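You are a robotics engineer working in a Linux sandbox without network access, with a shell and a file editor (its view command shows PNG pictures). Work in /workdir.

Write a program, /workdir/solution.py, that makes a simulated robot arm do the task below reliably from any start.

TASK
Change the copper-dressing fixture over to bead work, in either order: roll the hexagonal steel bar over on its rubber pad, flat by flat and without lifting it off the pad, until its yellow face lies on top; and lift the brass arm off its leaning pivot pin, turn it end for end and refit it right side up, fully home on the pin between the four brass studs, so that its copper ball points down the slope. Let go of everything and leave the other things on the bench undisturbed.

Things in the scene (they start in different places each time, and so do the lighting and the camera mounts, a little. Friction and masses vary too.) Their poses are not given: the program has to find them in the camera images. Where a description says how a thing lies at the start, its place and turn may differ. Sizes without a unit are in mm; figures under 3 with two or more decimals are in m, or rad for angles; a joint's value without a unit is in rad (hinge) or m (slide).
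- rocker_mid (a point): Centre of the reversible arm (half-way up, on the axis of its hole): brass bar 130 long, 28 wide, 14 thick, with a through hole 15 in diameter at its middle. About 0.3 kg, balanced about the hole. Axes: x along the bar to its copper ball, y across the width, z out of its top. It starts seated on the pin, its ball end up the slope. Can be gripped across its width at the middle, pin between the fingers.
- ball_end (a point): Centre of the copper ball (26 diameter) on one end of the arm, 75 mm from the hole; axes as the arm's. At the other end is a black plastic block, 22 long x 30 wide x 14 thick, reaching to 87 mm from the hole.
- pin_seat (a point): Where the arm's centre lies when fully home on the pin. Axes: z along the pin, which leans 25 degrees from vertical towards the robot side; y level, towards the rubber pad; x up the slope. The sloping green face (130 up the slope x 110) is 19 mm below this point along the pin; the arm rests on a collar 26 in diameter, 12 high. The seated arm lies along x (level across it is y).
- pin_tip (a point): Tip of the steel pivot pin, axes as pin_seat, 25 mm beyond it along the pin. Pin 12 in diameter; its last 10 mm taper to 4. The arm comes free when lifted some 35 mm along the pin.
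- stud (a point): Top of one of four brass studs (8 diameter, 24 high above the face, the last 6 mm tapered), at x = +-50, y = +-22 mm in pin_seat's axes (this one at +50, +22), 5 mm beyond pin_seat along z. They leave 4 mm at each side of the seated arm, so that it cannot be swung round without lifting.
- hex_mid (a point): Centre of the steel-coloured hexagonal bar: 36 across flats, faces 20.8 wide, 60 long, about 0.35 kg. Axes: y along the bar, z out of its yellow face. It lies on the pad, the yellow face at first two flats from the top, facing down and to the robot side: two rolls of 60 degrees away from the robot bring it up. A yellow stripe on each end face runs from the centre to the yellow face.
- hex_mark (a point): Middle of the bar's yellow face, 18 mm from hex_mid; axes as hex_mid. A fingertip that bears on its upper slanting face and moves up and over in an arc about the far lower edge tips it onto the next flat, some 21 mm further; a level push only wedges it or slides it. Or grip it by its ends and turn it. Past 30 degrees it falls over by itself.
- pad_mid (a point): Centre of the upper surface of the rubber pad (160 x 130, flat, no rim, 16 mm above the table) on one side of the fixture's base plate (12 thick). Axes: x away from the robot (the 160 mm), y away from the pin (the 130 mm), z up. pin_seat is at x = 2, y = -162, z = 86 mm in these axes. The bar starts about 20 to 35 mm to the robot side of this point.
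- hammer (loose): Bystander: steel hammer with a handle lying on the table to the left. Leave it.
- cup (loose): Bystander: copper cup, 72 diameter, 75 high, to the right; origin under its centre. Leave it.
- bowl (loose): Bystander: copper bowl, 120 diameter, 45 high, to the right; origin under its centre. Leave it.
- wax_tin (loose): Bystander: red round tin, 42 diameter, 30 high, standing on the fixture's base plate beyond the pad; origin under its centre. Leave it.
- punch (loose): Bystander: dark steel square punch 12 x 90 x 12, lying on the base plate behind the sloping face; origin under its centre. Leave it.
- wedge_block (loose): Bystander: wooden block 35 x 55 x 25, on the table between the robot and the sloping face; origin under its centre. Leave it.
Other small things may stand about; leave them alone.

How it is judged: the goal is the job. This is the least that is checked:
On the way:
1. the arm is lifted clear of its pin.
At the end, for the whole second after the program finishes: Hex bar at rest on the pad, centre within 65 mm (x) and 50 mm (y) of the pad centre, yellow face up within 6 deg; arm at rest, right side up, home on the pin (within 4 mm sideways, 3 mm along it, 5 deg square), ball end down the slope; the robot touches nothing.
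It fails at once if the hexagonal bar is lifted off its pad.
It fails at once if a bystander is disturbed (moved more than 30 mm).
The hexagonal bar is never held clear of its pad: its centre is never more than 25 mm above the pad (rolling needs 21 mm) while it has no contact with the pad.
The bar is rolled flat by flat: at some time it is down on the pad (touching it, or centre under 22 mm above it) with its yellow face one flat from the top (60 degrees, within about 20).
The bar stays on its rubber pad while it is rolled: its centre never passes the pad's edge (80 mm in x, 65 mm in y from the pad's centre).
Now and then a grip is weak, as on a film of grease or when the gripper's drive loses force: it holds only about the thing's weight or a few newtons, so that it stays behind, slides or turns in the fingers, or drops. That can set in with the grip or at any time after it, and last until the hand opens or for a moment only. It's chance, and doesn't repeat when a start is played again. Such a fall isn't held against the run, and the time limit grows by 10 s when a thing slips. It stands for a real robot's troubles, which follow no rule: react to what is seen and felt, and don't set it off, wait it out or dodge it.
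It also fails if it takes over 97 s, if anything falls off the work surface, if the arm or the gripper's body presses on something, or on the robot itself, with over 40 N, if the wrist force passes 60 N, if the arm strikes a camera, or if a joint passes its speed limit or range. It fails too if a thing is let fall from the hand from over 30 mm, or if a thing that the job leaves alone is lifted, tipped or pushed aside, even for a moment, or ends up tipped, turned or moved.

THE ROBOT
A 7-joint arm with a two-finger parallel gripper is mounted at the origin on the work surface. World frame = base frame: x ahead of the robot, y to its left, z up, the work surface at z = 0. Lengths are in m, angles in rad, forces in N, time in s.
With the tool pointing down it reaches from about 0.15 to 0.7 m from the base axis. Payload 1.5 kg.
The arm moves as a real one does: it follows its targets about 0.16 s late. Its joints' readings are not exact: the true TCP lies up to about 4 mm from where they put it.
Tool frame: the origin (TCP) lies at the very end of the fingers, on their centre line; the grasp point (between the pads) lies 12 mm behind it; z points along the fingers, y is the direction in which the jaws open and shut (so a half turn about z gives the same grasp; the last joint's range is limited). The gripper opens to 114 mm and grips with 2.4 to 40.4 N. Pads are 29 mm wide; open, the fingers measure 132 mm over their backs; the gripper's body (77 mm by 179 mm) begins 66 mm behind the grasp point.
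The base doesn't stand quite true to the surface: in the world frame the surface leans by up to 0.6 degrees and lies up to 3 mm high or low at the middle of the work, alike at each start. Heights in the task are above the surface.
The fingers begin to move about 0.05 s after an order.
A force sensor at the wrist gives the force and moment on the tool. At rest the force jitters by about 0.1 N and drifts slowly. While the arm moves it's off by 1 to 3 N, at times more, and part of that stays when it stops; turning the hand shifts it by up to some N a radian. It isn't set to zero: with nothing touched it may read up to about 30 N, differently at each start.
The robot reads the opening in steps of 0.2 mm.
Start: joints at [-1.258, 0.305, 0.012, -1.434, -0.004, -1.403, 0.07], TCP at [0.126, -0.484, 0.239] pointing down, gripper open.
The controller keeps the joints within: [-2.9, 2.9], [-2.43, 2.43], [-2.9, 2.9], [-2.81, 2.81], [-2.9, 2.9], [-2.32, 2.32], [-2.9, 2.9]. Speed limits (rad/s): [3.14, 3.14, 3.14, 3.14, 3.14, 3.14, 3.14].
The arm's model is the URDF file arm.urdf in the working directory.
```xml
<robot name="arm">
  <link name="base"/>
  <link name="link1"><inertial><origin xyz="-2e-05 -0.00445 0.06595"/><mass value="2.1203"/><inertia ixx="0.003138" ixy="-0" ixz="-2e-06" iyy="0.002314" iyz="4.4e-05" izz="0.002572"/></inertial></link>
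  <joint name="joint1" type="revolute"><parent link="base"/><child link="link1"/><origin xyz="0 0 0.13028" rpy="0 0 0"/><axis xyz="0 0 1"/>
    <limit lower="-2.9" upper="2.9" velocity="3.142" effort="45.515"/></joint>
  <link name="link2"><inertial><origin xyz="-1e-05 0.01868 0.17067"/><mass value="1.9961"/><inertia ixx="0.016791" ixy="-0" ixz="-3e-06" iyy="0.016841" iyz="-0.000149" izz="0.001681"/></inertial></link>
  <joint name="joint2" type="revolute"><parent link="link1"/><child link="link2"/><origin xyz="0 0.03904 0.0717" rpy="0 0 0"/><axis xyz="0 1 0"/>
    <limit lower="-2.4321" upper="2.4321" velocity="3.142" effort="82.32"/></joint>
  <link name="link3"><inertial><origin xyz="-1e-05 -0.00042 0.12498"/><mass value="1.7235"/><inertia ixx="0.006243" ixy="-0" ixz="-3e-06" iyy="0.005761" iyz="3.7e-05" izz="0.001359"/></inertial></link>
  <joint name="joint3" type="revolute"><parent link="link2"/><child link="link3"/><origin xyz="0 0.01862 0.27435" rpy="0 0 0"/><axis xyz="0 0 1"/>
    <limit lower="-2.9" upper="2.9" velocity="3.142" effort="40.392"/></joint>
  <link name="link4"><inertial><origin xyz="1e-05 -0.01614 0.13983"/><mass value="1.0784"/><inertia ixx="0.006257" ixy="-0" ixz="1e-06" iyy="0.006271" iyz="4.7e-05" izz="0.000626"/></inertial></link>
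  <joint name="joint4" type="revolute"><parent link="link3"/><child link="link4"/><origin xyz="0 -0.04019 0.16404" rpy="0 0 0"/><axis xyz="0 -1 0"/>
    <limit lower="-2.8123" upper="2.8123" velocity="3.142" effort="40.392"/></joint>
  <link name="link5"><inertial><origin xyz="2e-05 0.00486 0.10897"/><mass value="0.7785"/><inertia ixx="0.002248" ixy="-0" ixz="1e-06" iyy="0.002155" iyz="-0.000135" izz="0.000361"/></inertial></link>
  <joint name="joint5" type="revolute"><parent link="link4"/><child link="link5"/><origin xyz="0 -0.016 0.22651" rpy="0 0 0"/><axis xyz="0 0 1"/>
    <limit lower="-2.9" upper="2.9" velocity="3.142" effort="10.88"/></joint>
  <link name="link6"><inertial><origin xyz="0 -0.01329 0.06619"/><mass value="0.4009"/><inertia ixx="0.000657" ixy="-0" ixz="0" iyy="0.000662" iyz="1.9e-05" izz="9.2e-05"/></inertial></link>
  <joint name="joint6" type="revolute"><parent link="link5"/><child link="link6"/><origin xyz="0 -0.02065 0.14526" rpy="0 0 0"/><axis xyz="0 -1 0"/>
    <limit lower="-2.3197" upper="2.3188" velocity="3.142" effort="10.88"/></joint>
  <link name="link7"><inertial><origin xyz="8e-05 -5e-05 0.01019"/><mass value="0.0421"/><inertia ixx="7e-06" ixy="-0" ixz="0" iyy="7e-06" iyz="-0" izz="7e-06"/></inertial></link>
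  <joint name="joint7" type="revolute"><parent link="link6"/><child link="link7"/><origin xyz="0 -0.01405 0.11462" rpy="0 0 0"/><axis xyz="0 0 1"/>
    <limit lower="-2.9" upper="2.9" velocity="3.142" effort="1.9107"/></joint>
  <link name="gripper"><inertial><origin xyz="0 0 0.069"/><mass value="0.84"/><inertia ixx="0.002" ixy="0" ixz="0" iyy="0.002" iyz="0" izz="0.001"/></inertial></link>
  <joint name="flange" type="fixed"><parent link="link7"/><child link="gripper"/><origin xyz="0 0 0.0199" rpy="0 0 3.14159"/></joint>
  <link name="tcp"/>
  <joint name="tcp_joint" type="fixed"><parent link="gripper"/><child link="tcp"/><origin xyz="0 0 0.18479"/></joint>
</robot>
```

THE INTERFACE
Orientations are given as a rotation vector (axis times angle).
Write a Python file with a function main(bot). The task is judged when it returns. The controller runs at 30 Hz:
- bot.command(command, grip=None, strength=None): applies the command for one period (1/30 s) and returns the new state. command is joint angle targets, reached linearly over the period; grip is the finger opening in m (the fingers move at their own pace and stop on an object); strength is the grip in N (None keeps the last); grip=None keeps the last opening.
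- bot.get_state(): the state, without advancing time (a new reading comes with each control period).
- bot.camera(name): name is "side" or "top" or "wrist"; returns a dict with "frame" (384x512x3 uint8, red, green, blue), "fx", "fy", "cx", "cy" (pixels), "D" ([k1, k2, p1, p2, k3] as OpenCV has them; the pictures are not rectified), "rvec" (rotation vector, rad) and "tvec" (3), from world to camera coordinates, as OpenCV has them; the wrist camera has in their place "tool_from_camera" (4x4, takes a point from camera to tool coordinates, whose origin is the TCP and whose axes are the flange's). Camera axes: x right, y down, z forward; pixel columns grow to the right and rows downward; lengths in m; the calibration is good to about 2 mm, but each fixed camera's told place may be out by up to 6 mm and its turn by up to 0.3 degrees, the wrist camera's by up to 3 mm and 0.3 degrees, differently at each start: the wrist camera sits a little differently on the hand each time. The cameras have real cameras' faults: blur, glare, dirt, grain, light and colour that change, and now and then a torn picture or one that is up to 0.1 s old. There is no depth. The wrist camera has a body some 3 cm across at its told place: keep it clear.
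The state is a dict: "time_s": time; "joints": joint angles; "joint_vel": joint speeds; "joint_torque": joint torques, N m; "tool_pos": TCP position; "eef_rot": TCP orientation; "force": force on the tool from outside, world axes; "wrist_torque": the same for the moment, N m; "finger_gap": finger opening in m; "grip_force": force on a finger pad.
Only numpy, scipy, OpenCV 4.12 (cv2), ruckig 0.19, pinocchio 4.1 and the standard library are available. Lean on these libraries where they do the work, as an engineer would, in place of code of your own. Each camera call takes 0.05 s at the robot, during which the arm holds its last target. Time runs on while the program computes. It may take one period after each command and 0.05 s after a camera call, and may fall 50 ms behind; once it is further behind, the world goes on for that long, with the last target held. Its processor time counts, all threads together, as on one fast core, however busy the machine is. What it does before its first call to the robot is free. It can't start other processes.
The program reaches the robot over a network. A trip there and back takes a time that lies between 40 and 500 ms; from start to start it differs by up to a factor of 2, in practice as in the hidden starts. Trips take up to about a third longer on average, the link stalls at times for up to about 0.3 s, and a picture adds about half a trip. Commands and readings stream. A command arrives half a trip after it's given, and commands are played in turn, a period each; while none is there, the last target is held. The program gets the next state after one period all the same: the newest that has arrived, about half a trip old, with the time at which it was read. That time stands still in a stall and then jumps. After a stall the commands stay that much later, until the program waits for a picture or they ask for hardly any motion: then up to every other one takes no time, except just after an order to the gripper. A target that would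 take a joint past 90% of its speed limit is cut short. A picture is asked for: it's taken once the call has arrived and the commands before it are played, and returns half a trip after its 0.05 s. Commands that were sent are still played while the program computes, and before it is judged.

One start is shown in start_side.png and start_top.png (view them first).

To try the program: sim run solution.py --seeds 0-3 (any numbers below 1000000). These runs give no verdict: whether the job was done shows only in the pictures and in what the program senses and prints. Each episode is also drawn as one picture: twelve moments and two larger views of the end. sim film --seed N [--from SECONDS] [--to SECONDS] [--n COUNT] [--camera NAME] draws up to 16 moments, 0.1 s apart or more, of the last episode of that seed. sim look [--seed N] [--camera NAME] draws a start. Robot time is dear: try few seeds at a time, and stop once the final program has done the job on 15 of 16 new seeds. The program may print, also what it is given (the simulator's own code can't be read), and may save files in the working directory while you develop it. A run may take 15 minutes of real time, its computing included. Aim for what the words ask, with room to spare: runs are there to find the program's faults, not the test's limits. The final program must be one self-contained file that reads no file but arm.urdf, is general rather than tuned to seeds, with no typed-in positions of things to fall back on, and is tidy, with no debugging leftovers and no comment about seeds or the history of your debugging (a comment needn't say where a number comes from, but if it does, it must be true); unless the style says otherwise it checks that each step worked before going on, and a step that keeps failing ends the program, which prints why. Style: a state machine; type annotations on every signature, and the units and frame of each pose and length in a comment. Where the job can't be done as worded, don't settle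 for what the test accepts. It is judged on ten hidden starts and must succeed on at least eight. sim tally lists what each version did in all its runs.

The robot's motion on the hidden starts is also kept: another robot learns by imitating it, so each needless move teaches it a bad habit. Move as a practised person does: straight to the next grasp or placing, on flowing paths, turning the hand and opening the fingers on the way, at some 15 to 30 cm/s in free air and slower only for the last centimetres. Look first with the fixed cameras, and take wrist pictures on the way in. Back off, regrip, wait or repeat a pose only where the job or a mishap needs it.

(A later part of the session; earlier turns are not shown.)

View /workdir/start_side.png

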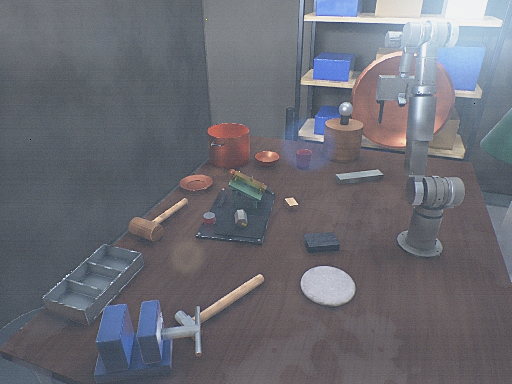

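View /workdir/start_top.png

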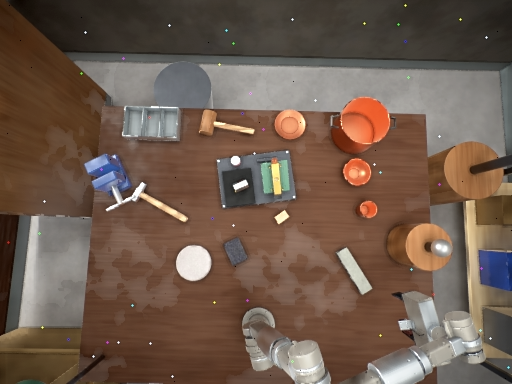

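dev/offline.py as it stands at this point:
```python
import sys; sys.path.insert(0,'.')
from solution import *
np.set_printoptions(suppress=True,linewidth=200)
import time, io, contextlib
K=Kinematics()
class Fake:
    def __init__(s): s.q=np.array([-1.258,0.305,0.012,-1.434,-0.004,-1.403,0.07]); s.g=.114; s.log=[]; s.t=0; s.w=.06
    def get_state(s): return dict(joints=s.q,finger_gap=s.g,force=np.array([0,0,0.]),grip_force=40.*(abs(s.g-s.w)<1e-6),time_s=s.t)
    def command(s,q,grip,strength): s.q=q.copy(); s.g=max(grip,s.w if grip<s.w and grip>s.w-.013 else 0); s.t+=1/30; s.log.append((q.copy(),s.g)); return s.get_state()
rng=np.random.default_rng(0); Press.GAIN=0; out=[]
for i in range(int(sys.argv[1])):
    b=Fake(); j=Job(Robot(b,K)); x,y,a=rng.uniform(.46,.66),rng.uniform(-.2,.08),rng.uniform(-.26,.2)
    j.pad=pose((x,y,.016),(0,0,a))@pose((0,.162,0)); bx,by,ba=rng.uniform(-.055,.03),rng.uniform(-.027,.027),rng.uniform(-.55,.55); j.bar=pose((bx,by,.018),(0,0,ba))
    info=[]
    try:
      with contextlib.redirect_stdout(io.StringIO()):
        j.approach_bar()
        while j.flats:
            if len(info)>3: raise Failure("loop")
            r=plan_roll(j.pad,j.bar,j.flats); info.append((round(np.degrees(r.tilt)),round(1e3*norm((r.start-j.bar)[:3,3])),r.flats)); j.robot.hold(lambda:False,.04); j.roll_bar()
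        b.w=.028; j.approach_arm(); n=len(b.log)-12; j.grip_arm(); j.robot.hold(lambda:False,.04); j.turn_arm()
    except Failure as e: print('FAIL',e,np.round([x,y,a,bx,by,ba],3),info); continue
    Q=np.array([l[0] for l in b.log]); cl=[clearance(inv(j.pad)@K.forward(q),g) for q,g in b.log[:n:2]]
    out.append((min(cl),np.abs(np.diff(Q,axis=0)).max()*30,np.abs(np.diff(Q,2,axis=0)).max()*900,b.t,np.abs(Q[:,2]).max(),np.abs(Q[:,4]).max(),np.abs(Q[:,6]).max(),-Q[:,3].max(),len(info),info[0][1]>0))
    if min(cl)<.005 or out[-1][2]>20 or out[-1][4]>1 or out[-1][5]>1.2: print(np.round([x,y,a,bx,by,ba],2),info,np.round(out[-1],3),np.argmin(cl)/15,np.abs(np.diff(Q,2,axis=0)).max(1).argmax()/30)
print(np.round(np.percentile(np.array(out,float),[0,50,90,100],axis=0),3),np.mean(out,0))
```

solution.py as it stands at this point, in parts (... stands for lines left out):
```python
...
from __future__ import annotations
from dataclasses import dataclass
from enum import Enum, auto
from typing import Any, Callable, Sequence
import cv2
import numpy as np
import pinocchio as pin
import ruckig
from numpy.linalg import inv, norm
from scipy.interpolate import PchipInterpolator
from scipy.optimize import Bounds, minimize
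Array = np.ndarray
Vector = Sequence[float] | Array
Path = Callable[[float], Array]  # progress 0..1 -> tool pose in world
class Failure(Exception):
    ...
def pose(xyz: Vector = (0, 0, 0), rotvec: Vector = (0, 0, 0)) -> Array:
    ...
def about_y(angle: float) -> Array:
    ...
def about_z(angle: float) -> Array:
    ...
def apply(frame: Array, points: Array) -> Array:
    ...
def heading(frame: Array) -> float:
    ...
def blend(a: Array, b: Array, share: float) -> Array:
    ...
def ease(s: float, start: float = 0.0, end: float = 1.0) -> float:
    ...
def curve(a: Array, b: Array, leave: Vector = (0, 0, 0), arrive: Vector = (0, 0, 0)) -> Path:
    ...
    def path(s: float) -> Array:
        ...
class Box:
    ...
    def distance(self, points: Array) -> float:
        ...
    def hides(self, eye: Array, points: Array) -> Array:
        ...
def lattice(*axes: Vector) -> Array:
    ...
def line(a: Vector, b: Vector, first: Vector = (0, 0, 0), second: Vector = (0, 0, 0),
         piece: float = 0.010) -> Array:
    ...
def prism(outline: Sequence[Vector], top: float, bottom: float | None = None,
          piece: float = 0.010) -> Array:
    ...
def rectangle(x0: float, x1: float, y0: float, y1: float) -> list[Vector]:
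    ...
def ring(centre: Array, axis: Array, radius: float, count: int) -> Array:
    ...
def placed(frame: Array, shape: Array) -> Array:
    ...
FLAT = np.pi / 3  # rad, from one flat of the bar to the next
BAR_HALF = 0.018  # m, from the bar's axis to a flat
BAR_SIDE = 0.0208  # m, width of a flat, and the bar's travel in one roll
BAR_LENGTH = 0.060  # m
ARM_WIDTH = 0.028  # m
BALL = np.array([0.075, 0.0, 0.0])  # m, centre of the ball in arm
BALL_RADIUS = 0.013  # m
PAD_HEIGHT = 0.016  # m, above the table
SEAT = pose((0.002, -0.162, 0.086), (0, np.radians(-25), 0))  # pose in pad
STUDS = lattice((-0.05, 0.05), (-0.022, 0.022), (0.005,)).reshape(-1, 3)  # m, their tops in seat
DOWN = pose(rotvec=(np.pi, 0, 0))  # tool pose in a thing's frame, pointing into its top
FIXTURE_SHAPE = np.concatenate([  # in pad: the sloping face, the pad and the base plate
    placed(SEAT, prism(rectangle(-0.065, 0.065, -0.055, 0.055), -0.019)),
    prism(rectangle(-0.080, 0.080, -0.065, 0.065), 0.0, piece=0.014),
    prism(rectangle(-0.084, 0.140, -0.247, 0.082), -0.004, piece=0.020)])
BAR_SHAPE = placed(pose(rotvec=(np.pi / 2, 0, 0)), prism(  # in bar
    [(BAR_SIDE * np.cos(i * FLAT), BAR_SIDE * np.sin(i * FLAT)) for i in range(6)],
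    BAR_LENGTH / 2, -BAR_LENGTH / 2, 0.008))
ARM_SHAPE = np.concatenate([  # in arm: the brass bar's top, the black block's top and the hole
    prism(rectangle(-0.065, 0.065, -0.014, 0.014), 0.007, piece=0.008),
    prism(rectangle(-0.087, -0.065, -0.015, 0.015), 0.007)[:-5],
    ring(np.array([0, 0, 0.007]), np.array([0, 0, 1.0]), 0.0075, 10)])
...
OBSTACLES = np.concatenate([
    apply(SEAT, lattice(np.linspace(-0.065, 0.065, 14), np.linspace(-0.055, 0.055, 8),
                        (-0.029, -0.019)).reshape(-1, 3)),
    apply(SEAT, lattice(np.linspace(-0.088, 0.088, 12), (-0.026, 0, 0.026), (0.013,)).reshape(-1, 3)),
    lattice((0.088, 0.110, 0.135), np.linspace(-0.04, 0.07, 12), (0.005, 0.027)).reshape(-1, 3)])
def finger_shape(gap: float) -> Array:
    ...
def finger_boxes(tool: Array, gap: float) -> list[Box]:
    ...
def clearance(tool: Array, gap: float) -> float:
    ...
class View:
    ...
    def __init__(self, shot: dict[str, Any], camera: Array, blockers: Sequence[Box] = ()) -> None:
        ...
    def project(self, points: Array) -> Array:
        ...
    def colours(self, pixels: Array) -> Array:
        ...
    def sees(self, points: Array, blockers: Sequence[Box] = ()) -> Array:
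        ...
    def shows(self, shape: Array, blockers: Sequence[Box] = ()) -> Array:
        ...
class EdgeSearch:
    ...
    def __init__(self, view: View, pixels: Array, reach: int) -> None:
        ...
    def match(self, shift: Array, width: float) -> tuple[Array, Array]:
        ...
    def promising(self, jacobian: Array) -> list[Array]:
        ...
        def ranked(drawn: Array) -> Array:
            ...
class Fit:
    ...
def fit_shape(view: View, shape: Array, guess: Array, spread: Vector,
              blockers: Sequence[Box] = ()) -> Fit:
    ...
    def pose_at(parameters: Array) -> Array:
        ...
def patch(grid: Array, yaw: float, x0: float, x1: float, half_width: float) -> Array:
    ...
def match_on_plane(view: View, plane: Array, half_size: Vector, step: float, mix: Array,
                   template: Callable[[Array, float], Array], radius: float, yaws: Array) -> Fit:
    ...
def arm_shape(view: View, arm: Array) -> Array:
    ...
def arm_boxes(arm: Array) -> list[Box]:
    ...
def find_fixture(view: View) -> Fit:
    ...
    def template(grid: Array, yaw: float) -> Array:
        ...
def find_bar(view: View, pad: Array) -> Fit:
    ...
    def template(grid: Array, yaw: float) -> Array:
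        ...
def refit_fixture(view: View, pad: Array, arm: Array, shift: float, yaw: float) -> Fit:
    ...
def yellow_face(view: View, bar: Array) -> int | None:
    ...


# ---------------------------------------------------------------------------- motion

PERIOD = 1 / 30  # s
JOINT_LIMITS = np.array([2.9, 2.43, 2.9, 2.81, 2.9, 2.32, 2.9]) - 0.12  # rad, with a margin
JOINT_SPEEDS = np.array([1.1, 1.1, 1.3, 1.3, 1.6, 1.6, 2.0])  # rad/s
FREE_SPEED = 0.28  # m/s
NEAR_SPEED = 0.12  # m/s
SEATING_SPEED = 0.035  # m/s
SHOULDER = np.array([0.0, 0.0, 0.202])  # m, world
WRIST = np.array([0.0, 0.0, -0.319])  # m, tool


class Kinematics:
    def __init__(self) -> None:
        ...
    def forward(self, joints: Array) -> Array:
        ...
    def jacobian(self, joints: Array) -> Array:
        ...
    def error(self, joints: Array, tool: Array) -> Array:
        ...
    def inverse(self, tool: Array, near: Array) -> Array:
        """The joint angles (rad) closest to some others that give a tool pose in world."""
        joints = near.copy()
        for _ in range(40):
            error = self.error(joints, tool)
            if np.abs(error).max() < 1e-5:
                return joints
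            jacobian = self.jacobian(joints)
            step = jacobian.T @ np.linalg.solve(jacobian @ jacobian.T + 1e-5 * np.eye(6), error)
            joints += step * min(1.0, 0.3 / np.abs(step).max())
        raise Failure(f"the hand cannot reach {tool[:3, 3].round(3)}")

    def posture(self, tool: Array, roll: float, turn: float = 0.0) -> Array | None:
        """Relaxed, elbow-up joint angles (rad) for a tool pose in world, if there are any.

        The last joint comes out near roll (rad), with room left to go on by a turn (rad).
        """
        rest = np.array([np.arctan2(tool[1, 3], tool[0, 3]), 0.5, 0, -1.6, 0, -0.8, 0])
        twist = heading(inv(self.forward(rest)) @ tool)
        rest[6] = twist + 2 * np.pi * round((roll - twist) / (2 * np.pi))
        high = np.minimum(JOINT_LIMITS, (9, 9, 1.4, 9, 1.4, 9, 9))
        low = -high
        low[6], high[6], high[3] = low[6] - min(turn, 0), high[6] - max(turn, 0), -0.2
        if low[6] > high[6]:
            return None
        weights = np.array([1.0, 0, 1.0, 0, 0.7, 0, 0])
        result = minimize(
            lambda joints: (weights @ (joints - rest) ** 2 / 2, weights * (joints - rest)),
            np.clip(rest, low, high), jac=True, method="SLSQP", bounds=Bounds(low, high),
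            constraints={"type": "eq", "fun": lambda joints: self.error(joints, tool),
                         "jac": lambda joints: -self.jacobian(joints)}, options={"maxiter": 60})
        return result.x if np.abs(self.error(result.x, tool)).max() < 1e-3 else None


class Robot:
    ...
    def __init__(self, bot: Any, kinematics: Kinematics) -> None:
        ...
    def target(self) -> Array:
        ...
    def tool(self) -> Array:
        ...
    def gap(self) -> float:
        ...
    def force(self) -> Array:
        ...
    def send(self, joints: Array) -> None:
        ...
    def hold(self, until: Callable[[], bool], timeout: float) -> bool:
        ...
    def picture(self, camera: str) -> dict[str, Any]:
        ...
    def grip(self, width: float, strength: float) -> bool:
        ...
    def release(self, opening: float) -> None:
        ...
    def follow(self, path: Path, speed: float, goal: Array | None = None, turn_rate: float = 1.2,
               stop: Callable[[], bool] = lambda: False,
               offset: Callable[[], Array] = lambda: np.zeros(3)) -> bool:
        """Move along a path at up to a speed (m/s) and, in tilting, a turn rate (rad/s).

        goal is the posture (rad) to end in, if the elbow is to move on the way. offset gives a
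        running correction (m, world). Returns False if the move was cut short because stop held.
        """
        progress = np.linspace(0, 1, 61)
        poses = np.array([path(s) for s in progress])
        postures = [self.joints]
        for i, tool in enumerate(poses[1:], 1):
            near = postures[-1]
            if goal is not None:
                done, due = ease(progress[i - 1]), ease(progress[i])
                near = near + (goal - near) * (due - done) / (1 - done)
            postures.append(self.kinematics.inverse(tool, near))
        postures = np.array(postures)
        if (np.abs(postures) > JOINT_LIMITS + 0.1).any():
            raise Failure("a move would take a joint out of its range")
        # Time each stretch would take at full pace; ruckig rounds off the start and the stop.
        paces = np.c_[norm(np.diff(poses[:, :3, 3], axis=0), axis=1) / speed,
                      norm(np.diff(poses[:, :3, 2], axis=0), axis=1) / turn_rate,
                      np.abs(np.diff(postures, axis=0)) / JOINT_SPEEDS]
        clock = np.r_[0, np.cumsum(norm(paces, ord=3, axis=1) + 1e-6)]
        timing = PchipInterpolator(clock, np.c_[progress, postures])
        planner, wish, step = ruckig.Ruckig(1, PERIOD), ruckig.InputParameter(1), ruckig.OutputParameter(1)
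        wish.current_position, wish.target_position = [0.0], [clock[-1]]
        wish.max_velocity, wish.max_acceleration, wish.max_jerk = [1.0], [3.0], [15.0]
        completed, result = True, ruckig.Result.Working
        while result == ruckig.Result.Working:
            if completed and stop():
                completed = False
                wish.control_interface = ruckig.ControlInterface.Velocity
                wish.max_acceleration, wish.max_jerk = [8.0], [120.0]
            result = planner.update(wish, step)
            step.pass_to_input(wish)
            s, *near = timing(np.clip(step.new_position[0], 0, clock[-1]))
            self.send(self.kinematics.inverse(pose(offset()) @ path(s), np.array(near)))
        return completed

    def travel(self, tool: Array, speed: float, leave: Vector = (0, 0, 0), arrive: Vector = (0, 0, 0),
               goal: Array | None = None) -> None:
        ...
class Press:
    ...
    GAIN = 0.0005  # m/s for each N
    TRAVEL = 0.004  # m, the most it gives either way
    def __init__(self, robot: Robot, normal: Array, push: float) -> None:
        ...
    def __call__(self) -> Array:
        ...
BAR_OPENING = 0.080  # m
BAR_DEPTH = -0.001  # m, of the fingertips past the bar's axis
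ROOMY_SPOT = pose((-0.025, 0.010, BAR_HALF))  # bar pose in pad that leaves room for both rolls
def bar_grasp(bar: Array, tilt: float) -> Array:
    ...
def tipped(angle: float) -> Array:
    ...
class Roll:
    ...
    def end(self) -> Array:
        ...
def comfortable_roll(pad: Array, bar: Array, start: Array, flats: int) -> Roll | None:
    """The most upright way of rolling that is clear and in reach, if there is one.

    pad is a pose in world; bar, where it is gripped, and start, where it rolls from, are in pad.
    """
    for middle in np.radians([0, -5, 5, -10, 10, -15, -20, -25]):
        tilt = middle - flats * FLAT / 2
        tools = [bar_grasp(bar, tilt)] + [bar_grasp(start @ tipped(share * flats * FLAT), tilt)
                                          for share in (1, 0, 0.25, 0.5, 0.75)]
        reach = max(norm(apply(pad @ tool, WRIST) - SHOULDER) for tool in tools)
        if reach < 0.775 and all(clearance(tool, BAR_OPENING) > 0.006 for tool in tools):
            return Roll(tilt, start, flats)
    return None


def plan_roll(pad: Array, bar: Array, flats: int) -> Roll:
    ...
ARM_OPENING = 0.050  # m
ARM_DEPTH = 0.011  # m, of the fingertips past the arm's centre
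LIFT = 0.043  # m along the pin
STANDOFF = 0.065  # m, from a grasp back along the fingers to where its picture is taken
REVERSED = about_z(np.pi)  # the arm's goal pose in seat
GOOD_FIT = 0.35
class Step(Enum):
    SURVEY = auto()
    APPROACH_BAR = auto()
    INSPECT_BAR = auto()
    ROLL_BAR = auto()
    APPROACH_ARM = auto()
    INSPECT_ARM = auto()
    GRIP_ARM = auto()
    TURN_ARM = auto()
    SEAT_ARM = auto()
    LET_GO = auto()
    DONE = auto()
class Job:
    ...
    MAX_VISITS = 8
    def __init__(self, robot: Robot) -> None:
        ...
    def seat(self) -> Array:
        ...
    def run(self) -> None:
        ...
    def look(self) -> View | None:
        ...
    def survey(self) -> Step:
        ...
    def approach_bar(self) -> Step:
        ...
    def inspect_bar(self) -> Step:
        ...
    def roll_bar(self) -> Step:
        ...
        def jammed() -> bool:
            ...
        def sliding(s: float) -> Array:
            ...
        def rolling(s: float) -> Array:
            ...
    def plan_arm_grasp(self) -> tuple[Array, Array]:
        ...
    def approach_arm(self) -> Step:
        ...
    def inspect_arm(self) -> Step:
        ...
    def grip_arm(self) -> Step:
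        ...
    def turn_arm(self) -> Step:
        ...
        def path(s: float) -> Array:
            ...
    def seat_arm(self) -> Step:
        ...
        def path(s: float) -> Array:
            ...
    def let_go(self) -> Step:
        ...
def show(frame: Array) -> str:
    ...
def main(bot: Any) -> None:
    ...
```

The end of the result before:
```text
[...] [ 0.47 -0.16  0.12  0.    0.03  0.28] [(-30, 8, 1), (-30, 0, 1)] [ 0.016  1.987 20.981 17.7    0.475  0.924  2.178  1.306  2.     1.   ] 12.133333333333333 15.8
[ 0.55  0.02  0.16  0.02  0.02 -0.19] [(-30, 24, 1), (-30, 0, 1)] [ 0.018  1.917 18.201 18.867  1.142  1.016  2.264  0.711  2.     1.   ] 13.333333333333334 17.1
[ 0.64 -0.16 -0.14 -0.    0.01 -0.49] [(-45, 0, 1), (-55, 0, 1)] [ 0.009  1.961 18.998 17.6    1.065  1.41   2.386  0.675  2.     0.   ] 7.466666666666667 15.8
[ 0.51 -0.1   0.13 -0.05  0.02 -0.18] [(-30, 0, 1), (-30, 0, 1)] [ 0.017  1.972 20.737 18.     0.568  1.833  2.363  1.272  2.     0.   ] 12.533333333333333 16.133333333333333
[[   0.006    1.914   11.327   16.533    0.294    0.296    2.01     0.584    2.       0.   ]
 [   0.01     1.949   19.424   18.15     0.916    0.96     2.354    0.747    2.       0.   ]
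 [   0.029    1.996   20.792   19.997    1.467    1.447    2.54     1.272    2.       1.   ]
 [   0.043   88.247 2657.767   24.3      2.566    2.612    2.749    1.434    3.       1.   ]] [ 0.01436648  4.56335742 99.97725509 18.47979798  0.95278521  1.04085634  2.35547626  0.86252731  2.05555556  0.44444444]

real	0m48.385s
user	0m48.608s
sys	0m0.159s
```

```bash
cd /workdir; python - <<'E'
s=open('solution.py').read()
s=s.replace("""            step = jacobian.T @ np.linalg.solve(jacobian @ jacobian.T + 1e-5 * np.eye(6), error)
""","""            shared = (jacobian * JOINT_SHARES).T
            step = shared @ np.linalg.solve(jacobian @ shared + 1e-5 * np.eye(6), error)
""")
s=s.replace("FREE_SPEED =","JOINT_SHARES = np.array([1, 1, 1, 1, 1, 1, 100])  # the last joint alone turns the hand about its axis\nFREE_SPEED =",1)
s=s.replace("""                near = near + (goal - near) * (due - done) / (1 - done)
""","""                near = near + (goal - near) * min((due - done) / (1 - done), 0.06 / (norm(goal - near) + 1e-6))
""")
s=s.replace("""        reach = max(norm(apply(pad @ tool, WRIST) - SHOULDER) for tool in tools)
        if reach < 0.775 and all(""","""        reach = [norm(apply(pad @ tool, WRIST) - SHOULDER) for tool in tools]
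        if 0.28 < min(reach) and max(reach) < 0.775 and all(""")
open('solution.py','w').write(s)
s=open('dev/offline.py').read()
s=s.replace("out[-1][2]>20 or out[-1][4]>1 or out[-1][5]>1.2:","out[-1][2]>25 or out[-1][4]>1.4 or out[-1][5]>1.5:")
open('dev/offline.py','w').write(s)
E
time timeout 600 python -u dev/offline.py 200 | tail -32
```

```text
[ 0.63  0.03 -0.08 -0.02  0.02  0.2 ] [(-50, 0, 1), (-50, 0, 1)] [ 0.026  2.    22.084 19.033  0.851  2.308  2.775  0.594  2.     0.   ] 10.8 17.1
[ 0.66  0.03  0.1   0.02  0.01 -0.16] [(-50, 23, 1), (-55, 0, 1)] [ 0.02   2.    21.8   20.3    0.671  2.431  2.788  0.732  2.     1.   ] 15.066666666666666 18.366666666666667
FAIL a move would take a joint out of its range [ 0.594  0.013 -0.209 -0.002 -0.005  0.126] [(-45, 0, 1)]
[ 0.6  -0.04  0.08 -0.01 -0.   -0.23] [(-45, 5, 1), (-55, 0, 1)] [ 0.007  2.    21.616 19.833  0.679  2.385  2.854  1.065  2.     1.   ] 9.333333333333334 17.866666666666667
[ 0.57  0.04 -0.04 -0.01 -0.01 -0.38] [(-50, 0, 1), (-55, 0, 1)] [ 0.007  2.    21.757 18.     1.035  1.594  2.776  1.231  2.     0.   ] 13.0 16.033333333333335
[ 0.48 -0.18 -0.01 -0.04  0.02 -0.53] [(-35, 0, 1), (-40, 0, 1)] [ 0.01   2.    21.861 17.533  0.932  1.614  2.557  1.434  2.     0.   ] 12.066666666666666 15.566666666666666
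FAIL a move would take a joint out of its range [ 0.535 -0.068 -0.16  -0.025 -0.015 -0.24 ] [(-50, 0, 1)]
FAIL the hand cannot reach [0.533 0.022 0.174] [ 0.645 -0.083 -0.083 -0.003  0.009  0.176] []
FAIL a move would take a joint out of its range [ 0.477 -0.11   0.167 -0.015  0.021 -0.044] [(-30, 0, 1), (-30, 0, 1)]
[0.46 0.   0.05 0.   0.01 0.09] [(-30, 0, 1), (-30, 0, 1)] [ 0.016  2.001 15.998 18.467  1.096  1.631  2.774  1.088  2.     0.   ] 12.6 16.5
[ 0.48 -0.01 -0.26 -0.04 -0.   -0.13] [(-45, 0, 1), (-55, 0, 1)] [ 0.009  2.    20.685 18.3    1.056  1.606  2.629  1.434  2.     0.   ] 7.933333333333334 16.333333333333332
[ 0.48 -0.08  0.03 -0.02  0.01 -0.3 ] [(-40, 0, 1), (-50, 0, 1)] [ 0.008  2.001 20.598 19.067  2.346  1.44   2.777  1.434  2.     0.   ] 12.4 17.1
[ 0.61 -0.08  0.19 -0.02  0.02 -0.53] [(-40, 0, 1), (-45, 0, 1)] [ 0.009  2.    22.282 17.8    0.86   1.714  2.654  1.075  2.     0.   ] 12.4 15.866666666666667
[ 0.5   0.02 -0.14 -0.01  0.01 -0.33] [(-50, 0, 1), (-55, 0, 1)] [ 0.008  2.    21.039 18.133  0.734  1.54   2.693  1.407  2.     0.   ] 12.8 16.166666666666668
FAIL a move would take a joint out of its range [ 0.578 -0.142  0.021 -0.054 -0.021 -0.373] [(-40, 11, 1)]
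[ 0.48 -0.02  0.07 -0.02 -0.02 -0.1 ] [(-30, 13, 1), (-30, 0, 1)] [ 0.009  2.    17.872 19.267  0.811  1.642  2.768  1.194  2.     1.   ] 13.933333333333334 17.3
[ 0.5  -0.07  0.2  -0.05 -0.01 -0.18] [(-30, 17, 1), (-30, 0, 1)] [ 0.008  2.    21.758 19.233  0.399  2.223  2.559  1.3    2.     1.   ] 14.0 17.266666666666666
[ 0.51  0.03  0.04 -0.04 -0.02 -0.41] [(-45, 8, 1), (-50, 0, 1)] [ 0.009  2.002 15.32  20.     1.006  1.813  2.822  1.434  2.     1.   ] 14.4 18.0
FAIL a move would take a joint out of its range [ 0.639  0.041 -0.014 -0.023  0.012  0.23 ] [(-45, 0, 1)]
[ 0.53  0.04 -0.03 -0.05 -0.   -0.23] [(-40, 0, 1), (-50, 0, 1)] [ 0.008  2.    21.649 18.     0.996  1.57   2.777  1.273  2.     0.   ] 7.8 16.033333333333335
[ 0.64 -0.12 -0.06 -0.01 -0.01 -0.05] [(-45, 6, 1), (-50, 0, 1)] [ 0.011  2.361 26.259 20.2    0.594  2.589  2.774  0.732  2.     1.   ] 15.0 3.466666666666667
[ 0.61 -0.04 -0.23  0.02 -0.   -0.12] [(-45, 11, 1), (-50, 0, 1)] [ 0.01   2.    22.016 19.3    0.854  1.839  2.708  0.686  2.     1.   ] 8.666666666666666 17.366666666666667
FAIL a move would take a joint out of its range [ 0.619 -0.076 -0.241 -0.039 -0.022 -0.183] [(-45, 0, 1)]
[ 0.62 -0.13 -0.23 -0.   -0.02 -0.49] [(-50, 9, 1), (-55, 0, 1)] [ 0.007  2.    21.302 19.5    1.001  1.54   2.774  0.933  2.     1.   ] 14.066666666666666 17.533333333333335
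[ 0.57 -0.1   0.02 -0.05 -0.02  0.04] [(-45, 0, 1), (-50, 0, 1)] [ 0.007  2.    21.752 19.733  1.699  2.632  2.775  1.349  2.     0.   ] 14.466666666666667 17.766666666666666
[ 0.51 -0.1   0.13 -0.05  0.02 -0.18] [(-30, 0, 1), (-30, 0, 1)] [ 0.017  2.    21.92  17.933  0.568  1.81   2.606  1.273  2.     0.   ] 12.4 16.0
[ 0.58  0.06 -0.23 -0.01 -0.02  0.22] [(-45, 7, 1), (-45, 0, 1)] [ 0.011  2.    21.835 19.767  0.721  2.333  2.763  0.607  2.     1.   ] 11.533333333333333 17.833333333333332
FAIL a move would take a joint out of its range [ 0.624 -0.131  0.136 -0.04  -0.001 -0.406] [(-40, 0, 1)]
[[ 0.006  2.    15.32  16.633  0.056  0.212  2.223  0.585  2.     0.   ]
 [ 0.01   2.    21.707 18.167  0.586  0.836  2.772  0.746  2.     0.   ]
 [ 0.029  2.    22.263 19.667  0.994  1.599  2.776  1.211  2.     1.   ]
 [ 0.043  2.361 26.259 21.4    2.346  2.632  2.854  1.434  3.     1.   ]] [ 0.01429569  2.00213163 21.22337679 18.43458111  0.60049935  0.91672049  2.70501113  0.85295761  2.05882353  0.48128342]

real	0m46.529s
user	0m46.896s
sys	0m0.116s
```

```bash
cd /workdir; cp solution.py /tmp/base.py; sed -i 's/len(info),info\[0\]\[1\]>0))/len(info),info[0][1]>0,np.abs(np.diff(Q,axis=0)).sum()))/' dev/offline.py
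i=0; for cfg in "0.1 3 20" "0.3 3 20" "0.1 8 20" "0.03 3 20"; do set -- $cfg; i=$((i+1)); mkdir -p /tmp/t$i/dev; cp arm.urdf /tmp/t$i; cp dev/offline.py /tmp/t$i/dev; sed "s/np.array(\[1, 1, 1, 1, 1, 1, 100\])/np.array([1, 1, 1, 1, $1, 1, $3])/; s/np.array(\[1.0, 0, 1.0, 0, 0.7, 0, 0\])/np.array([1.0, 0, 1.0, 0, $2, 0, 0])/" solution.py > /tmp/t$i/solution.py; (cd /tmp/t$i; timeout 600 python -u dev/offline.py 200 > out 2>&1) & done; wait; for i in 1 2 3 4; do echo == $i; grep FAIL /tmp/t$i/out; tail -4 /tmp/t$i/out; done
```

```text
== 1
FAIL a move would take a joint out of its range [ 0.557  0.049  0.17  -0.025  0.004 -0.196] [(-40, 0, 1)]
FAIL loop [ 0.645  0.071 -0.253  0.018  0.026  0.503] [(0, 46, 0), (0, 0, 0), (0, 0, 0), (0, 0, 0)]
FAIL a move would take a joint out of its range [ 0.638 -0.137 -0.203 -0.03   0.005  0.059] [(-45, 0, 1)]
FAIL a move would take a joint out of its range [ 0.622 -0.043 -0.127 -0.02   0.017  0.139] [(-45, 0, 1)]
FAIL a move would take a joint out of its range [ 0.652 -0.097 -0.006 -0.005  0.019 -0.39 ] [(-45, 0, 1)]
FAIL a move would take a joint out of its range [0.636 0.027 0.047 0.026 0.023 0.273] [(-50, 27, 1)]
FAIL a move would take a joint out of its range [ 0.532 -0.083 -0.011 -0.045 -0.005 -0.55 ] [(-40, 0, 1)]
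FAIL a move would take a joint out of its range [ 0.63   0.03  -0.08  -0.015  0.017  0.199] [(-50, 0, 1)]
FAIL a move would take a joint out of its range [ 0.657  0.034  0.098  0.021  0.007 -0.158] [(-50, 23, 1)]
FAIL a move would take a joint out of its range [ 0.594  0.013 -0.209 -0.002 -0.005  0.126] [(-45, 0, 1)]
FAIL a move would take a joint out of its range [ 0.599 -0.036  0.077 -0.011 -0.002 -0.235] [(-45, 5, 1)]
FAIL a move would take a joint out of its range [ 0.566  0.036 -0.036 -0.015 -0.013 -0.378] [(-50, 0, 1)]
FAIL a move would take a joint out of its range [ 0.484 -0.179 -0.014 -0.041  0.017 -0.525] [(-35, 0, 1)]
FAIL a move would take a joint out of its range [ 0.535 -0.068 -0.16  -0.025 -0.015 -0.24 ] [(-50, 0, 1)]
FAIL a move would take a joint out of its range [ 0.645 -0.083 -0.083 -0.003  0.009  0.176] [(-50, 0, 1)]
FAIL a move would take a joint out of its range [ 0.477 -0.11   0.167 -0.015  0.021 -0.044] [(-30, 0, 1)]
FAIL a move would take a joint out of its range [ 0.483 -0.013 -0.257 -0.039 -0.004 -0.134] [(-45, 0, 1)]
FAIL a move would take a joint out of its range [ 0.621 -0.074  0.143 -0.004  0.016 -0.344] [(-40, 0, 1)]
FAIL a move would take a joint out of its range [ 0.63   0.049 -0.225 -0.054 -0.011 -0.109] [(-45, 0, 1)]
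FAIL a move would take a joint out of its range [ 0.611 -0.078  0.192 -0.019  0.018 -0.534] [(-40, 0, 1)]
FAIL a move would take a joint out of its range [ 0.651  0.001  0.16   0.025  0.016 -0.415] [(-45, 25, 1)]
FAIL a move would take a joint out of its range [ 0.497  0.019 -0.135 -0.007  0.008 -0.33 ] [(-50, 0, 1)]
FAIL a move would take a joint out of its range [ 0.578 -0.142  0.021 -0.054 -0.021 -0.373] [(-40, 11, 1)]
FAIL a move would take a joint out of its range [ 0.51   0.031  0.036 -0.037 -0.02  -0.412] [(-45, 8, 1)]
FAIL a move would take a joint out of its range [ 0.613 -0.109  0.134 -0.055  0.007 -0.219] [(-35, 0, 1)]
FAIL a move would take a joint out of its range [ 0.639  0.041 -0.014 -0.023  0.012  0.23 ] [(-45, 0, 1)]
FAIL a move would take a joint out of its range [ 0.533  0.036 -0.028 -0.048 -0.003 -0.23 ] [(-40, 0, 1)]
FAIL a move would take a joint out of its range [ 0.566  0.039 -0.177 -0.015  0.004  0.297] [(-40, 0, 1)]
FAIL a move would take a joint out of its range [ 0.642 -0.117 -0.063 -0.007 -0.008 -0.048] [(-45, 6, 1)]
FAIL a move would take a joint out of its range [ 0.569 -0.096  0.019 -0.054 -0.018  0.044] [(-45, 0, 1), (-50, 0, 1)]
FAIL a move would take a joint out of its range [ 0.583  0.062 -0.232 -0.009 -0.015  0.222] [(-45, 7, 1)]
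FAIL a move would take a joint out of its range [ 0.624 -0.131  0.136 -0.04  -0.001 -0.406] [(-40, 0, 1)]
[[  0.006   2.     12.665  16.7     0.107   0.126   2.289   0.594   2.      0.     23.449]
 [  0.011   2.     22.054  18.45    0.658   0.481   2.771   0.75    2.      0.5    32.217]
 [  0.03    2.     22.302  19.917   1.058   1.064   2.773   1.18    2.      1.     38.174]
 [  0.043  13.817 452.936  22.      2.756   1.975   2.774   1.434   3.      1.     48.732]] [ 0.01472428  2.07452765 24.11808061 18.5281746   0.68542156  0.57418619  2.71310281  0.84434715  2.06547619  0.5        32.24942405]
== 2
FAIL loop [ 0.645  0.071 -0.253  0.018  0.026  0.503] [(0, 46, 0), (0, 0, 0), (0, 0, 0), (0, 0, 0)]
FAIL a move would take a joint out of its range [0.636 0.027 0.047 0.026 0.023 0.273] [(-50, 27, 1)]
FAIL a move would take a joint out of its range [ 0.63   0.03  -0.08  -0.015  0.017  0.199] [(-50, 0, 1)]
FAIL a move would take a joint out of its range [ 0.594  0.013 -0.209 -0.002 -0.005  0.126] [(-45, 0, 1)]
FAIL a move would take a joint out of its range [ 0.645 -0.083 -0.083 -0.003  0.009  0.176] [(-50, 0, 1)]
FAIL a move would take a joint out of its range [ 0.477 -0.11   0.167 -0.015  0.021 -0.044] [(-30, 0, 1), (-30, 0, 1)]
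FAIL a move would take a joint out of its range [ 0.569 -0.096  0.019 -0.054 -0.018  0.044] [(-45, 0, 1), (-50, 0, 1)]
FAIL a move would take a joint out of its range [ 0.624 -0.131  0.136 -0.04  -0.001 -0.406] [(-40, 0, 1), (-45, 0, 1)]
[[  0.006   2.     13.592  16.633   0.106   0.138   2.287   0.595   2.      0.     23.562]
 [  0.01    2.     21.936  18.267   0.672   0.495   2.761   0.754   2.      0.     32.343]
 [  0.029   2.001  22.282  19.4     1.016   1.126   2.766   1.272   2.      1.     38.271]
 [  0.043  13.499 446.913  21.5     2.531   2.346   2.785   1.434   3.      1.     43.613]] [ 0.01433818  2.06233465 23.73200041 18.39427083  0.68513899  0.63352154  2.70734732  0.86802232  2.05729167  0.47395833 32.4154683 ]
== 3
FAIL a move would take a joint out of its range [ 0.557  0.049  0.17  -0.025  0.004 -0.196] [(-40, 0, 1)]
FAIL loop [ 0.645  0.071 -0.253  0.018  0.026  0.503] [(0, 46, 0), (0, 0, 0), (0, 0, 0), (0, 0, 0)]
FAIL a move would take a joint out of its range [ 0.638 -0.137 -0.203 -0.03   0.005  0.059] [(-45, 0, 1)]
FAIL a move would take a joint out of its range [ 0.622 -0.043 -0.127 -0.02   0.017  0.139] [(-45, 0, 1)]
FAIL a move would take a joint out of its range [0.636 0.027 0.047 0.026 0.023 0.273] [(-50, 27, 1)]
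FAIL a move would take a joint out of its range [ 0.532 -0.083 -0.011 -0.045 -0.005 -0.55 ] [(-40, 0, 1)]
FAIL a move would take a joint out of its range [ 0.63   0.03  -0.08  -0.015  0.017  0.199] [(-50, 0, 1)]
FAIL a move would take a joint out of its range [ 0.627  0.012  0.058  0.023  0.017 -0.353] [(-45, 24, 1)]
FAIL a move would take a joint out of its range [ 0.657  0.034  0.098  0.021  0.007 -0.158] [(-50, 23, 1)]
FAIL a move would take a joint out of its range [ 0.594  0.013 -0.209 -0.002 -0.005  0.126] [(-45, 0, 1)]
FAIL a move would take a joint out of its range [ 0.599 -0.036  0.077 -0.011 -0.002 -0.235] [(-45, 5, 1)]
FAIL a move would take a joint out of its range [ 0.566  0.036 -0.036 -0.015 -0.013 -0.378] [(-50, 0, 1)]
FAIL a move would take a joint out of its range [ 0.484 -0.179 -0.014 -0.041  0.017 -0.525] [(-35, 0, 1)]
FAIL a move would take a joint out of its range [ 0.535 -0.068 -0.16  -0.025 -0.015 -0.24 ] [(-50, 0, 1)]
FAIL a move would take a joint out of its range [ 0.645 -0.083 -0.083 -0.003  0.009  0.176] [(-50, 0, 1)]
FAIL a move would take a joint out of its range [ 0.483 -0.013 -0.257 -0.039 -0.004 -0.134] [(-45, 0, 1)]
FAIL a move would take a joint out of its range [ 0.621 -0.074  0.143 -0.004  0.016 -0.344] [(-40, 0, 1)]
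FAIL a move would take a joint out of its range [ 0.63   0.049 -0.225 -0.054 -0.011 -0.109] [(-45, 0, 1)]
FAIL a move would take a joint out of its range [ 0.611 -0.078  0.192 -0.019  0.018 -0.534] [(-40, 0, 1)]
FAIL a move would take a joint out of its range [ 0.651  0.001  0.16   0.025  0.016 -0.415] [(-45, 25, 1)]
FAIL a move would take a joint out of its range [ 0.497  0.019 -0.135 -0.007  0.008 -0.33 ] [(-50, 0, 1)]
FAIL a move would take a joint out of its range [ 0.578 -0.142  0.021 -0.054 -0.021 -0.373] [(-40, 11, 1)]
FAIL a move would take a joint out of its range [ 0.477 -0.016  0.07  -0.023 -0.016 -0.1  ] [(-30, 13, 1), (-30, 0, 1)]
FAIL a move would take a joint out of its range [ 0.51   0.031  0.036 -0.037 -0.02  -0.412] [(-45, 8, 1)]
FAIL a move would take a joint out of its range [ 0.639  0.041 -0.014 -0.023  0.012  0.23 ] [(-45, 0, 1)]
FAIL a move would take a joint out of its range [ 0.533  0.036 -0.028 -0.048 -0.003 -0.23 ] [(-40, 0, 1)]
FAIL a move would take a joint out of its range [ 0.566  0.039 -0.177 -0.015  0.004  0.297] [(-40, 0, 1)]
FAIL a move would take a joint out of its range [ 0.642 -0.117 -0.063 -0.007 -0.008 -0.048] [(-45, 6, 1)]
FAIL a move would take a joint out of its range [ 0.569 -0.096  0.019 -0.054 -0.018  0.044] [(-45, 0, 1), (-50, 0, 1)]
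FAIL a move would take a joint out of its range [ 0.583  0.062 -0.232 -0.009 -0.015  0.222] [(-45, 7, 1)]
FAIL a move would take a joint out of its range [ 0.624 -0.131  0.136 -0.04  -0.001 -0.406] [(-40, 0, 1)]
[[  0.006   2.     12.665  16.767   0.2     0.072   2.33    0.593   2.      0.     23.425]
 [  0.011   2.     22.099  18.5     0.691   0.49    2.771   0.757   2.      0.     32.522]
 [  0.03    2.     22.304  19.907   1.111   1.223   2.773   1.18    2.      1.     39.112]
 [  0.043  13.82  453.174  21.6     2.825   1.865   2.777   1.434   3.      1.     46.813]] [ 0.01476929  2.07124603 24.25150766 18.58126233  0.74968544  0.5946341   2.73016519  0.85214219  2.06508876  0.4852071  32.64282285]
== 4
FAIL a move would take a joint out of its range [ 0.581  0.004 -0.01   0.024  0.017 -0.547] [(-35, 25, 1)]
FAIL a move would take a joint out of its range [ 0.52  -0.082 -0.247 -0.044  0.009  0.162] [(-30, 0, 1)]
FAIL a move would take a joint out of its range [ 0.598 -0.091 -0.198  0.006  0.001 -0.209] [(-40, 8, 1)]
FAIL a move would take a joint out of its range [ 0.557  0.049  0.17  -0.025  0.004 -0.196] [(-40, 0, 1)]
FAIL a move would take a joint out of its range [ 0.477  0.033  0.102 -0.035  0.02  -0.486] [(-35, 0, 1)]
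FAIL loop [ 0.645  0.071 -0.253  0.018  0.026  0.503] [(0, 46, 0), (0, 0, 0), (0, 0, 0), (0, 0, 0)]
FAIL a move would take a joint out of its range [ 0.49   0.072  0.149  0.015 -0.001 -0.294] [(-30, 21, 1)]
FAIL a move would take a joint out of its range [ 0.612 -0.056  0.167 -0.049  0.018 -0.477] [(-30, 0, 1)]
FAIL a move would take a joint out of its range [ 0.529 -0.08   0.184 -0.007 -0.013 -0.284] [(-30, 22, 1)]
FAIL a move would take a joint out of its range [ 0.638 -0.137 -0.203 -0.03   0.005  0.059] [(-45, 0, 1)]
FAIL a move would take a joint out of its range [ 0.622 -0.043 -0.127 -0.02   0.017  0.139] [(-45, 0, 1)]
FAIL a move would take a joint out of its range [ 0.652 -0.097 -0.006 -0.005  0.019 -0.39 ] [(-45, 0, 1)]
FAIL a move would take a joint out of its range [ 0.541  0.055 -0.24   0.015 -0.005  0.363] [(-35, 21, 1)]
FAIL a move would take a joint out of its range [ 0.636 -0.057 -0.102  0.03  -0.01  -0.349] [(-45, 44, 1)]
FAIL a move would take a joint out of its range [0.636 0.027 0.047 0.026 0.023 0.273] [(-50, 27, 1)]
FAIL a move would take a joint out of its range [ 0.632 -0.131 -0.195  0.002  0.012 -0.366] [(-45, 0, 1)]
FAIL a move would take a joint out of its range [ 0.539  0.055 -0.002 -0.006 -0.017  0.029] [(-30, 8, 1)]
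FAIL a move would take a joint out of its range [ 0.656 -0.035 -0.113 -0.039  0.009 -0.335] [(-40, 0, 1)]
FAIL a move would take a joint out of its range [ 0.495 -0.091 -0.231  0.007 -0.022 -0.115] [(-30, 23, 1)]
FAIL a move would take a joint out of its range [ 0.635 -0.068  0.16   0.01   0.022 -0.41 ] [(-40, 9, 1)]
FAIL a move would take a joint out of its range [ 0.475 -0.18   0.14  -0.001 -0.    -0.37 ] [(-30, 19, 1)]
FAIL a move would take a joint out of its range [ 0.497  0.07   0.108 -0.014  0.017  0.113] [(-30, 0, 1)]
FAIL a move would take a joint out of its range [ 0.591  0.056 -0.23   0.016 -0.006 -0.192] [(-45, 22, 1)]
FAIL a move would take a joint out of its range [ 0.659  0.019 -0.037 -0.019  0.02  -0.455] [(-45, 0, 1)]
FAIL a move would take a joint out of its range [ 0.602  0.021  0.108 -0.028  0.016 -0.302] [(-30, 0, 1)]
FAIL a move would take a joint out of its range [ 0.532 -0.083 -0.011 -0.045 -0.005 -0.55 ] [(-40, 0, 1)]
FAIL a move would take a joint out of its range [ 0.566  0.028  0.199 -0.025 -0.018 -0.119] [(-30, 14, 1)]
FAIL a move would take a joint out of its range [ 0.611 -0.077  0.011 -0.044  0.012 -0.242] [(-30, 0, 1)]
FAIL a move would take a joint out of its range [ 0.498  0.042 -0.    -0.014  0.022 -0.455] [(-35, 0, 1)]
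FAIL a move would take a joint out of its range [ 0.599 -0.108 -0.179  0.002 -0.007 -0.187] [(-40, 16, 1)]
FAIL a move would take a joint out of its range [ 0.487 -0.112  0.069  0.022 -0.009 -0.287] [(-30, 25, 1)]
FAIL a move would take a joint out of its range [ 0.624 -0.036 -0.041 -0.033 -0.023 -0.53 ] [(-45, 17, 1)]
FAIL the hand cannot reach [ 0.453 -0.004  0.106] [ 0.576 -0.146  0.189 -0.046 -0.003 -0.116] []
FAIL a move would take a joint out of its range [ 0.506  0.01   0.036  0.007 -0.023 -0.162] [(-30, 34, 1)]
FAIL a move would take a joint out of its range [ 0.63   0.03  -0.08  -0.015  0.017  0.199] [(-50, 0, 1)]
FAIL a move would take a joint out of its range [ 0.627  0.012  0.058  0.023  0.017 -0.353] [(-45, 24, 1)]
FAIL a move would take a joint out of its range [ 0.657  0.034  0.098  0.021  0.007 -0.158] [(-50, 23, 1)]
FAIL a move would take a joint out of its range [ 0.594  0.013 -0.209 -0.002 -0.005  0.126] [(-45, 0, 1)]
FAIL a move would take a joint out of its range [ 0.599 -0.036  0.077 -0.011 -0.002 -0.235] [(-45, 5, 1)]
FAIL a move would take a joint out of its range [ 0.506 -0.005  0.06  -0.038  0.025  0.188] [(-30, 0, 1)]
FAIL a move would take a joint out of its range [ 0.566  0.036 -0.036 -0.015 -0.013 -0.378] [(-50, 0, 1)]
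FAIL a move would take a joint out of its range [ 0.602  0.036  0.052 -0.024  0.004  0.07 ] [(-35, 0, 1)]
FAIL a move would take a joint out of its range [ 0.647 -0.091 -0.184  0.02   0.021 -0.497] [(-50, 11, 1)]
FAIL a move would take a joint out of its range [ 0.5   -0.022  0.103 -0.003 -0.017 -0.421] [(-30, 26, 1)]
FAIL a move would take a joint out of its range [ 0.561  0.028 -0.16  -0.049  0.003 -0.339] [(-35, 0, 1)]
FAIL a move would take a joint out of its range [ 0.546  0.036 -0.223  0.019  0.024 -0.262] [(-35, 12, 1)]
FAIL a move would take a joint out of its range [ 0.548  0.017 -0.03  -0.039 -0.011  0.082] [(-30, 0, 1)]
FAIL a move would take a joint out of its range [ 0.489 -0.196 -0.06   0.01   0.006 -0.193] [(-30, 9, 1)]
FAIL a move would take a joint out of its range [ 0.634 -0.112 -0.026 -0.004  0.012 -0.388] [(-45, 0, 1)]
FAIL a move would take a joint out of its range [ 0.516  0.005  0.001  0.021 -0.003 -0.103] [(-30, 24, 1)]
FAIL a move would take a joint out of its range [ 0.521 -0.135  0.039 -0.033  0.02  -0.252] [(-30, 0, 1)]
FAIL a move would take a joint out of its range [ 0.484 -0.179 -0.014 -0.041  0.017 -0.525] [(-35, 0, 1)]
FAIL a move would take a joint out of its range [ 0.535 -0.068 -0.16  -0.025 -0.015 -0.24 ] [(-50, 0, 1)]
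FAIL a move would take a joint out of its range [ 0.645 -0.083 -0.083 -0.003  0.009  0.176] [(-50, 0, 1)]
FAIL a move would take a joint out of its range [ 0.477 -0.037  0.079  0.013  0.005 -0.406] [(-30, 19, 1)]
FAIL a move would take a joint out of its range [ 0.477 -0.11   0.167 -0.015  0.021 -0.044] [(-30, 0, 1)]
FAIL a move would take a joint out of its range [ 0.611 -0.064  0.066 -0.028  0.021 -0.258] [(-30, 0, 1)]
FAIL a move would take a joint out of its range [0.461 0.002 0.051 0.001 0.01  0.095] [(-30, 0, 1)]
FAIL a move would take a joint out of its range [ 0.483 -0.013 -0.257 -0.039 -0.004 -0.134] [(-45, 0, 1)]
FAIL a move would take a joint out of its range [ 0.484 -0.08   0.027 -0.023  0.011 -0.296] [(-40, 0, 1)]
FAIL a move would take a joint out of its range [ 0.515  0.063 -0.248 -0.039 -0.014  0.255] [(-30, 0, 1)]
FAIL a move would take a joint out of its range [ 0.621 -0.074  0.143 -0.004  0.016 -0.344] [(-40, 0, 1)]
FAIL a move would take a joint out of its range [ 0.523 -0.095 -0.033 -0.015  0.017 -0.359] [(-35, 0, 1)]
FAIL a move would take a joint out of its range [ 0.63   0.049 -0.225 -0.054 -0.011 -0.109] [(-45, 0, 1)]
FAIL a move would take a joint out of its range [ 0.536 -0.132 -0.125 -0.019  0.025 -0.045] [(-30, 0, 1)]
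FAIL a move would take a joint out of its range [ 0.65  -0.191 -0.23  -0.053  0.009 -0.308] [(-40, 0, 1)]
FAIL a move would take a joint out of its range [ 0.575  0.023 -0.107 -0.034  0.012 -0.027] [(-30, 0, 1)]
FAIL a move would take a joint out of its range [ 0.491 -0.137 -0.051  0.017  0.008 -0.248] [(-30, 11, 1)]
FAIL a move would take a joint out of its range [ 0.611 -0.078  0.192 -0.019  0.018 -0.534] [(-40, 0, 1)]
FAIL a move would take a joint out of its range [ 0.604 -0.088 -0.03  -0.038  0.023 -0.33 ] [(-30, 0, 1)]
FAIL a move would take a joint out of its range [ 0.651  0.001  0.16   0.025  0.016 -0.415] [(-45, 25, 1)]
FAIL a move would take a joint out of its range [ 0.631 -0.163 -0.022 -0.021  0.016 -0.039] [(-40, 0, 1)]
FAIL a move would take a joint out of its range [ 0.497  0.019 -0.135 -0.007  0.008 -0.33 ] [(-50, 0, 1)]
FAIL a move would take a joint out of its range [ 0.467  0.076  0.116 -0.044  0.019 -0.266] [(-30, 0, 1)]
FAIL a move would take a joint out of its range [ 0.554 -0.109  0.078  0.017 -0.01  -0.38 ] [(-30, 35, 1)]
FAIL a move would take a joint out of its range [ 0.578 -0.142  0.021 -0.054 -0.021 -0.373] [(-40, 11, 1)]
FAIL a move would take a joint out of its range [ 0.648 -0.101 -0.062 -0.03   0.026 -0.149] [(-40, 0, 1)]
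FAIL a move would take a joint out of its range [ 0.496 -0.068  0.196 -0.054 -0.007 -0.182] [(-30, 17, 1)]
FAIL a move would take a joint out of its range [ 0.541  0.043 -0.058  0.02   0.004 -0.083] [(-30, 23, 1)]
FAIL a move would take a joint out of its range [ 0.51   0.031  0.036 -0.037 -0.02  -0.412] [(-45, 8, 1)]
FAIL a move would take a joint out of its range [ 0.642 -0.087  0.117  0.021 -0.015 -0.514] [(-40, 39, 1)]
FAIL a move would take a joint out of its range [ 0.496  0.016 -0.253 -0.007 -0.017  0.293] [(-30, 0, 1)]
FAIL a move would take a joint out of its range [ 0.613 -0.109  0.134 -0.055  0.007 -0.219] [(-35, 0, 1)]
FAIL a move would take a joint out of its range [ 0.586 -0.13  -0.164 -0.002 -0.    -0.344] [(-35, 13, 1)]
FAIL a move would take a joint out of its range [ 0.627  0.014 -0.148 -0.053  0.009 -0.098] [(-40, 0, 1)]
FAIL a move would take a joint out of its range [ 0.639  0.041 -0.014 -0.023  0.012  0.23 ] [(-45, 0, 1)]
FAIL a move would take a joint out of its range [ 0.533  0.036 -0.028 -0.048 -0.003 -0.23 ] [(-40, 0, 1)]
FAIL a move would take a joint out of its range [ 0.566  0.039 -0.177 -0.015  0.004  0.297] [(-40, 0, 1)]
FAIL a move would take a joint out of its range [ 0.642 -0.117 -0.063 -0.007 -0.008 -0.048] [(-45, 6, 1)]
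FAIL a move would take a joint out of its range [ 0.515 -0.002 -0.009 -0.018  0.008 -0.535] [(-40, 0, 1)]
FAIL a move would take a joint out of its range [ 0.558 -0.012 -0.089 -0.051  0.025  0.025] [(-30, 0, 1)]
FAIL a move would take a joint out of its range [ 0.495  0.031  0.053  0.025  0.007 -0.302] [(-30, 25, 1)]
FAIL a move would take a joint out of its range [ 0.518  0.021 -0.134 -0.049  0.01   0.329] [(-30, 0, 1)]
FAIL a move would take a joint out of its range [ 0.47  -0.125 -0.23  -0.051  0.003 -0.348] [(-35, 0, 1)]
FAIL a move would take a joint out of its range [ 0.475  0.057 -0.192 -0.047  0.025  0.184] [(-30, 0, 1)]
FAIL a move would take a joint out of its range [ 0.605 -0.042 -0.228  0.017 -0.004 -0.118] [(-45, 11, 1)]
FAIL a move would take a joint out of its range [ 0.636 -0.059 -0.086 -0.033 -0.01   0.067] [(-40, 0, 1)]
FAIL a move would take a joint out of its range [ 0.619 -0.076 -0.241 -0.039 -0.022 -0.183] [(-45, 0, 1)]
FAIL a move would take a joint out of its range [ 0.513  0.064 -0.209  0.01  -0.026 -0.29 ] [(-30, 38, 1)]
FAIL a move would take a joint out of its range [ 0.632 -0.072 -0.202  0.017  0.017 -0.401] [(-50, 11, 1)]
FAIL a move would take a joint out of its range [ 0.58  -0.159 -0.092  0.018 -0.002 -0.179] [(-35, 11, 1)]
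FAIL a move would take a joint out of its range [ 0.517  0.015 -0.252 -0.044 -0.013  0.407] [(-30, 0, 1)]
FAIL a move would take a joint out of its range [ 0.62  -0.132 -0.232 -0.004 -0.019 -0.492] [(-50, 9, 1)]
FAIL a move would take a joint out of its range [ 0.626 -0.089  0.138  0.008 -0.016 -0.457] [(-35, 32, 1)]
FAIL a move would take a joint out of its range [ 0.494 -0.062 -0.095  0.016 -0.002  0.06 ] [(-30, 11, 1)]
FAIL a move would take a joint out of its range [ 0.537  0.011  0.057  0.003  0.015 -0.112] [(-30, 0, 1)]
FAIL a move would take a joint out of its range [ 0.484  0.029 -0.101  0.004  0.026  0.222] [(-30, 0, 1)]
FAIL a move would take a joint out of its range [ 0.569 -0.096  0.019 -0.054 -0.018  0.044] [(-45, 0, 1)]
FAIL a move would take a joint out of its range [ 0.551  0.021  0.164  0.022  0.016 -0.195] [(-30, 24, 1)]
FAIL a move would take a joint out of its range [ 0.643 -0.157 -0.14  -0.     0.013 -0.495] [(-45, 0, 1)]
FAIL a move would take a joint out of its range [ 0.583  0.062 -0.232 -0.009 -0.015  0.222] [(-45, 7, 1)]
FAIL a move would take a joint out of its range [ 0.624 -0.131  0.136 -0.04  -0.001 -0.406] [(-40, 0, 1)]
[[ 0.006  2.    17.715 16.833  0.123  0.12   2.327  0.596  2.     0.    23.649]
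 [ 0.012  2.    22.188 18.317  0.569  0.382  2.776  0.731  2.     1.    29.546]
 [ 0.031  2.    22.353 20.61   1.129  0.832  2.777  1.101  3.     1.    35.994]
 [ 0.04   2.    40.707 21.5    1.749  1.469  2.778  1.434  3.     1.    42.204]] [ 0.01571602  1.99997999 22.0755386  18.59848485  0.64072778  0.42744082  2.72254597  0.81260017  2.125       0.52272727 30.46352921]
```

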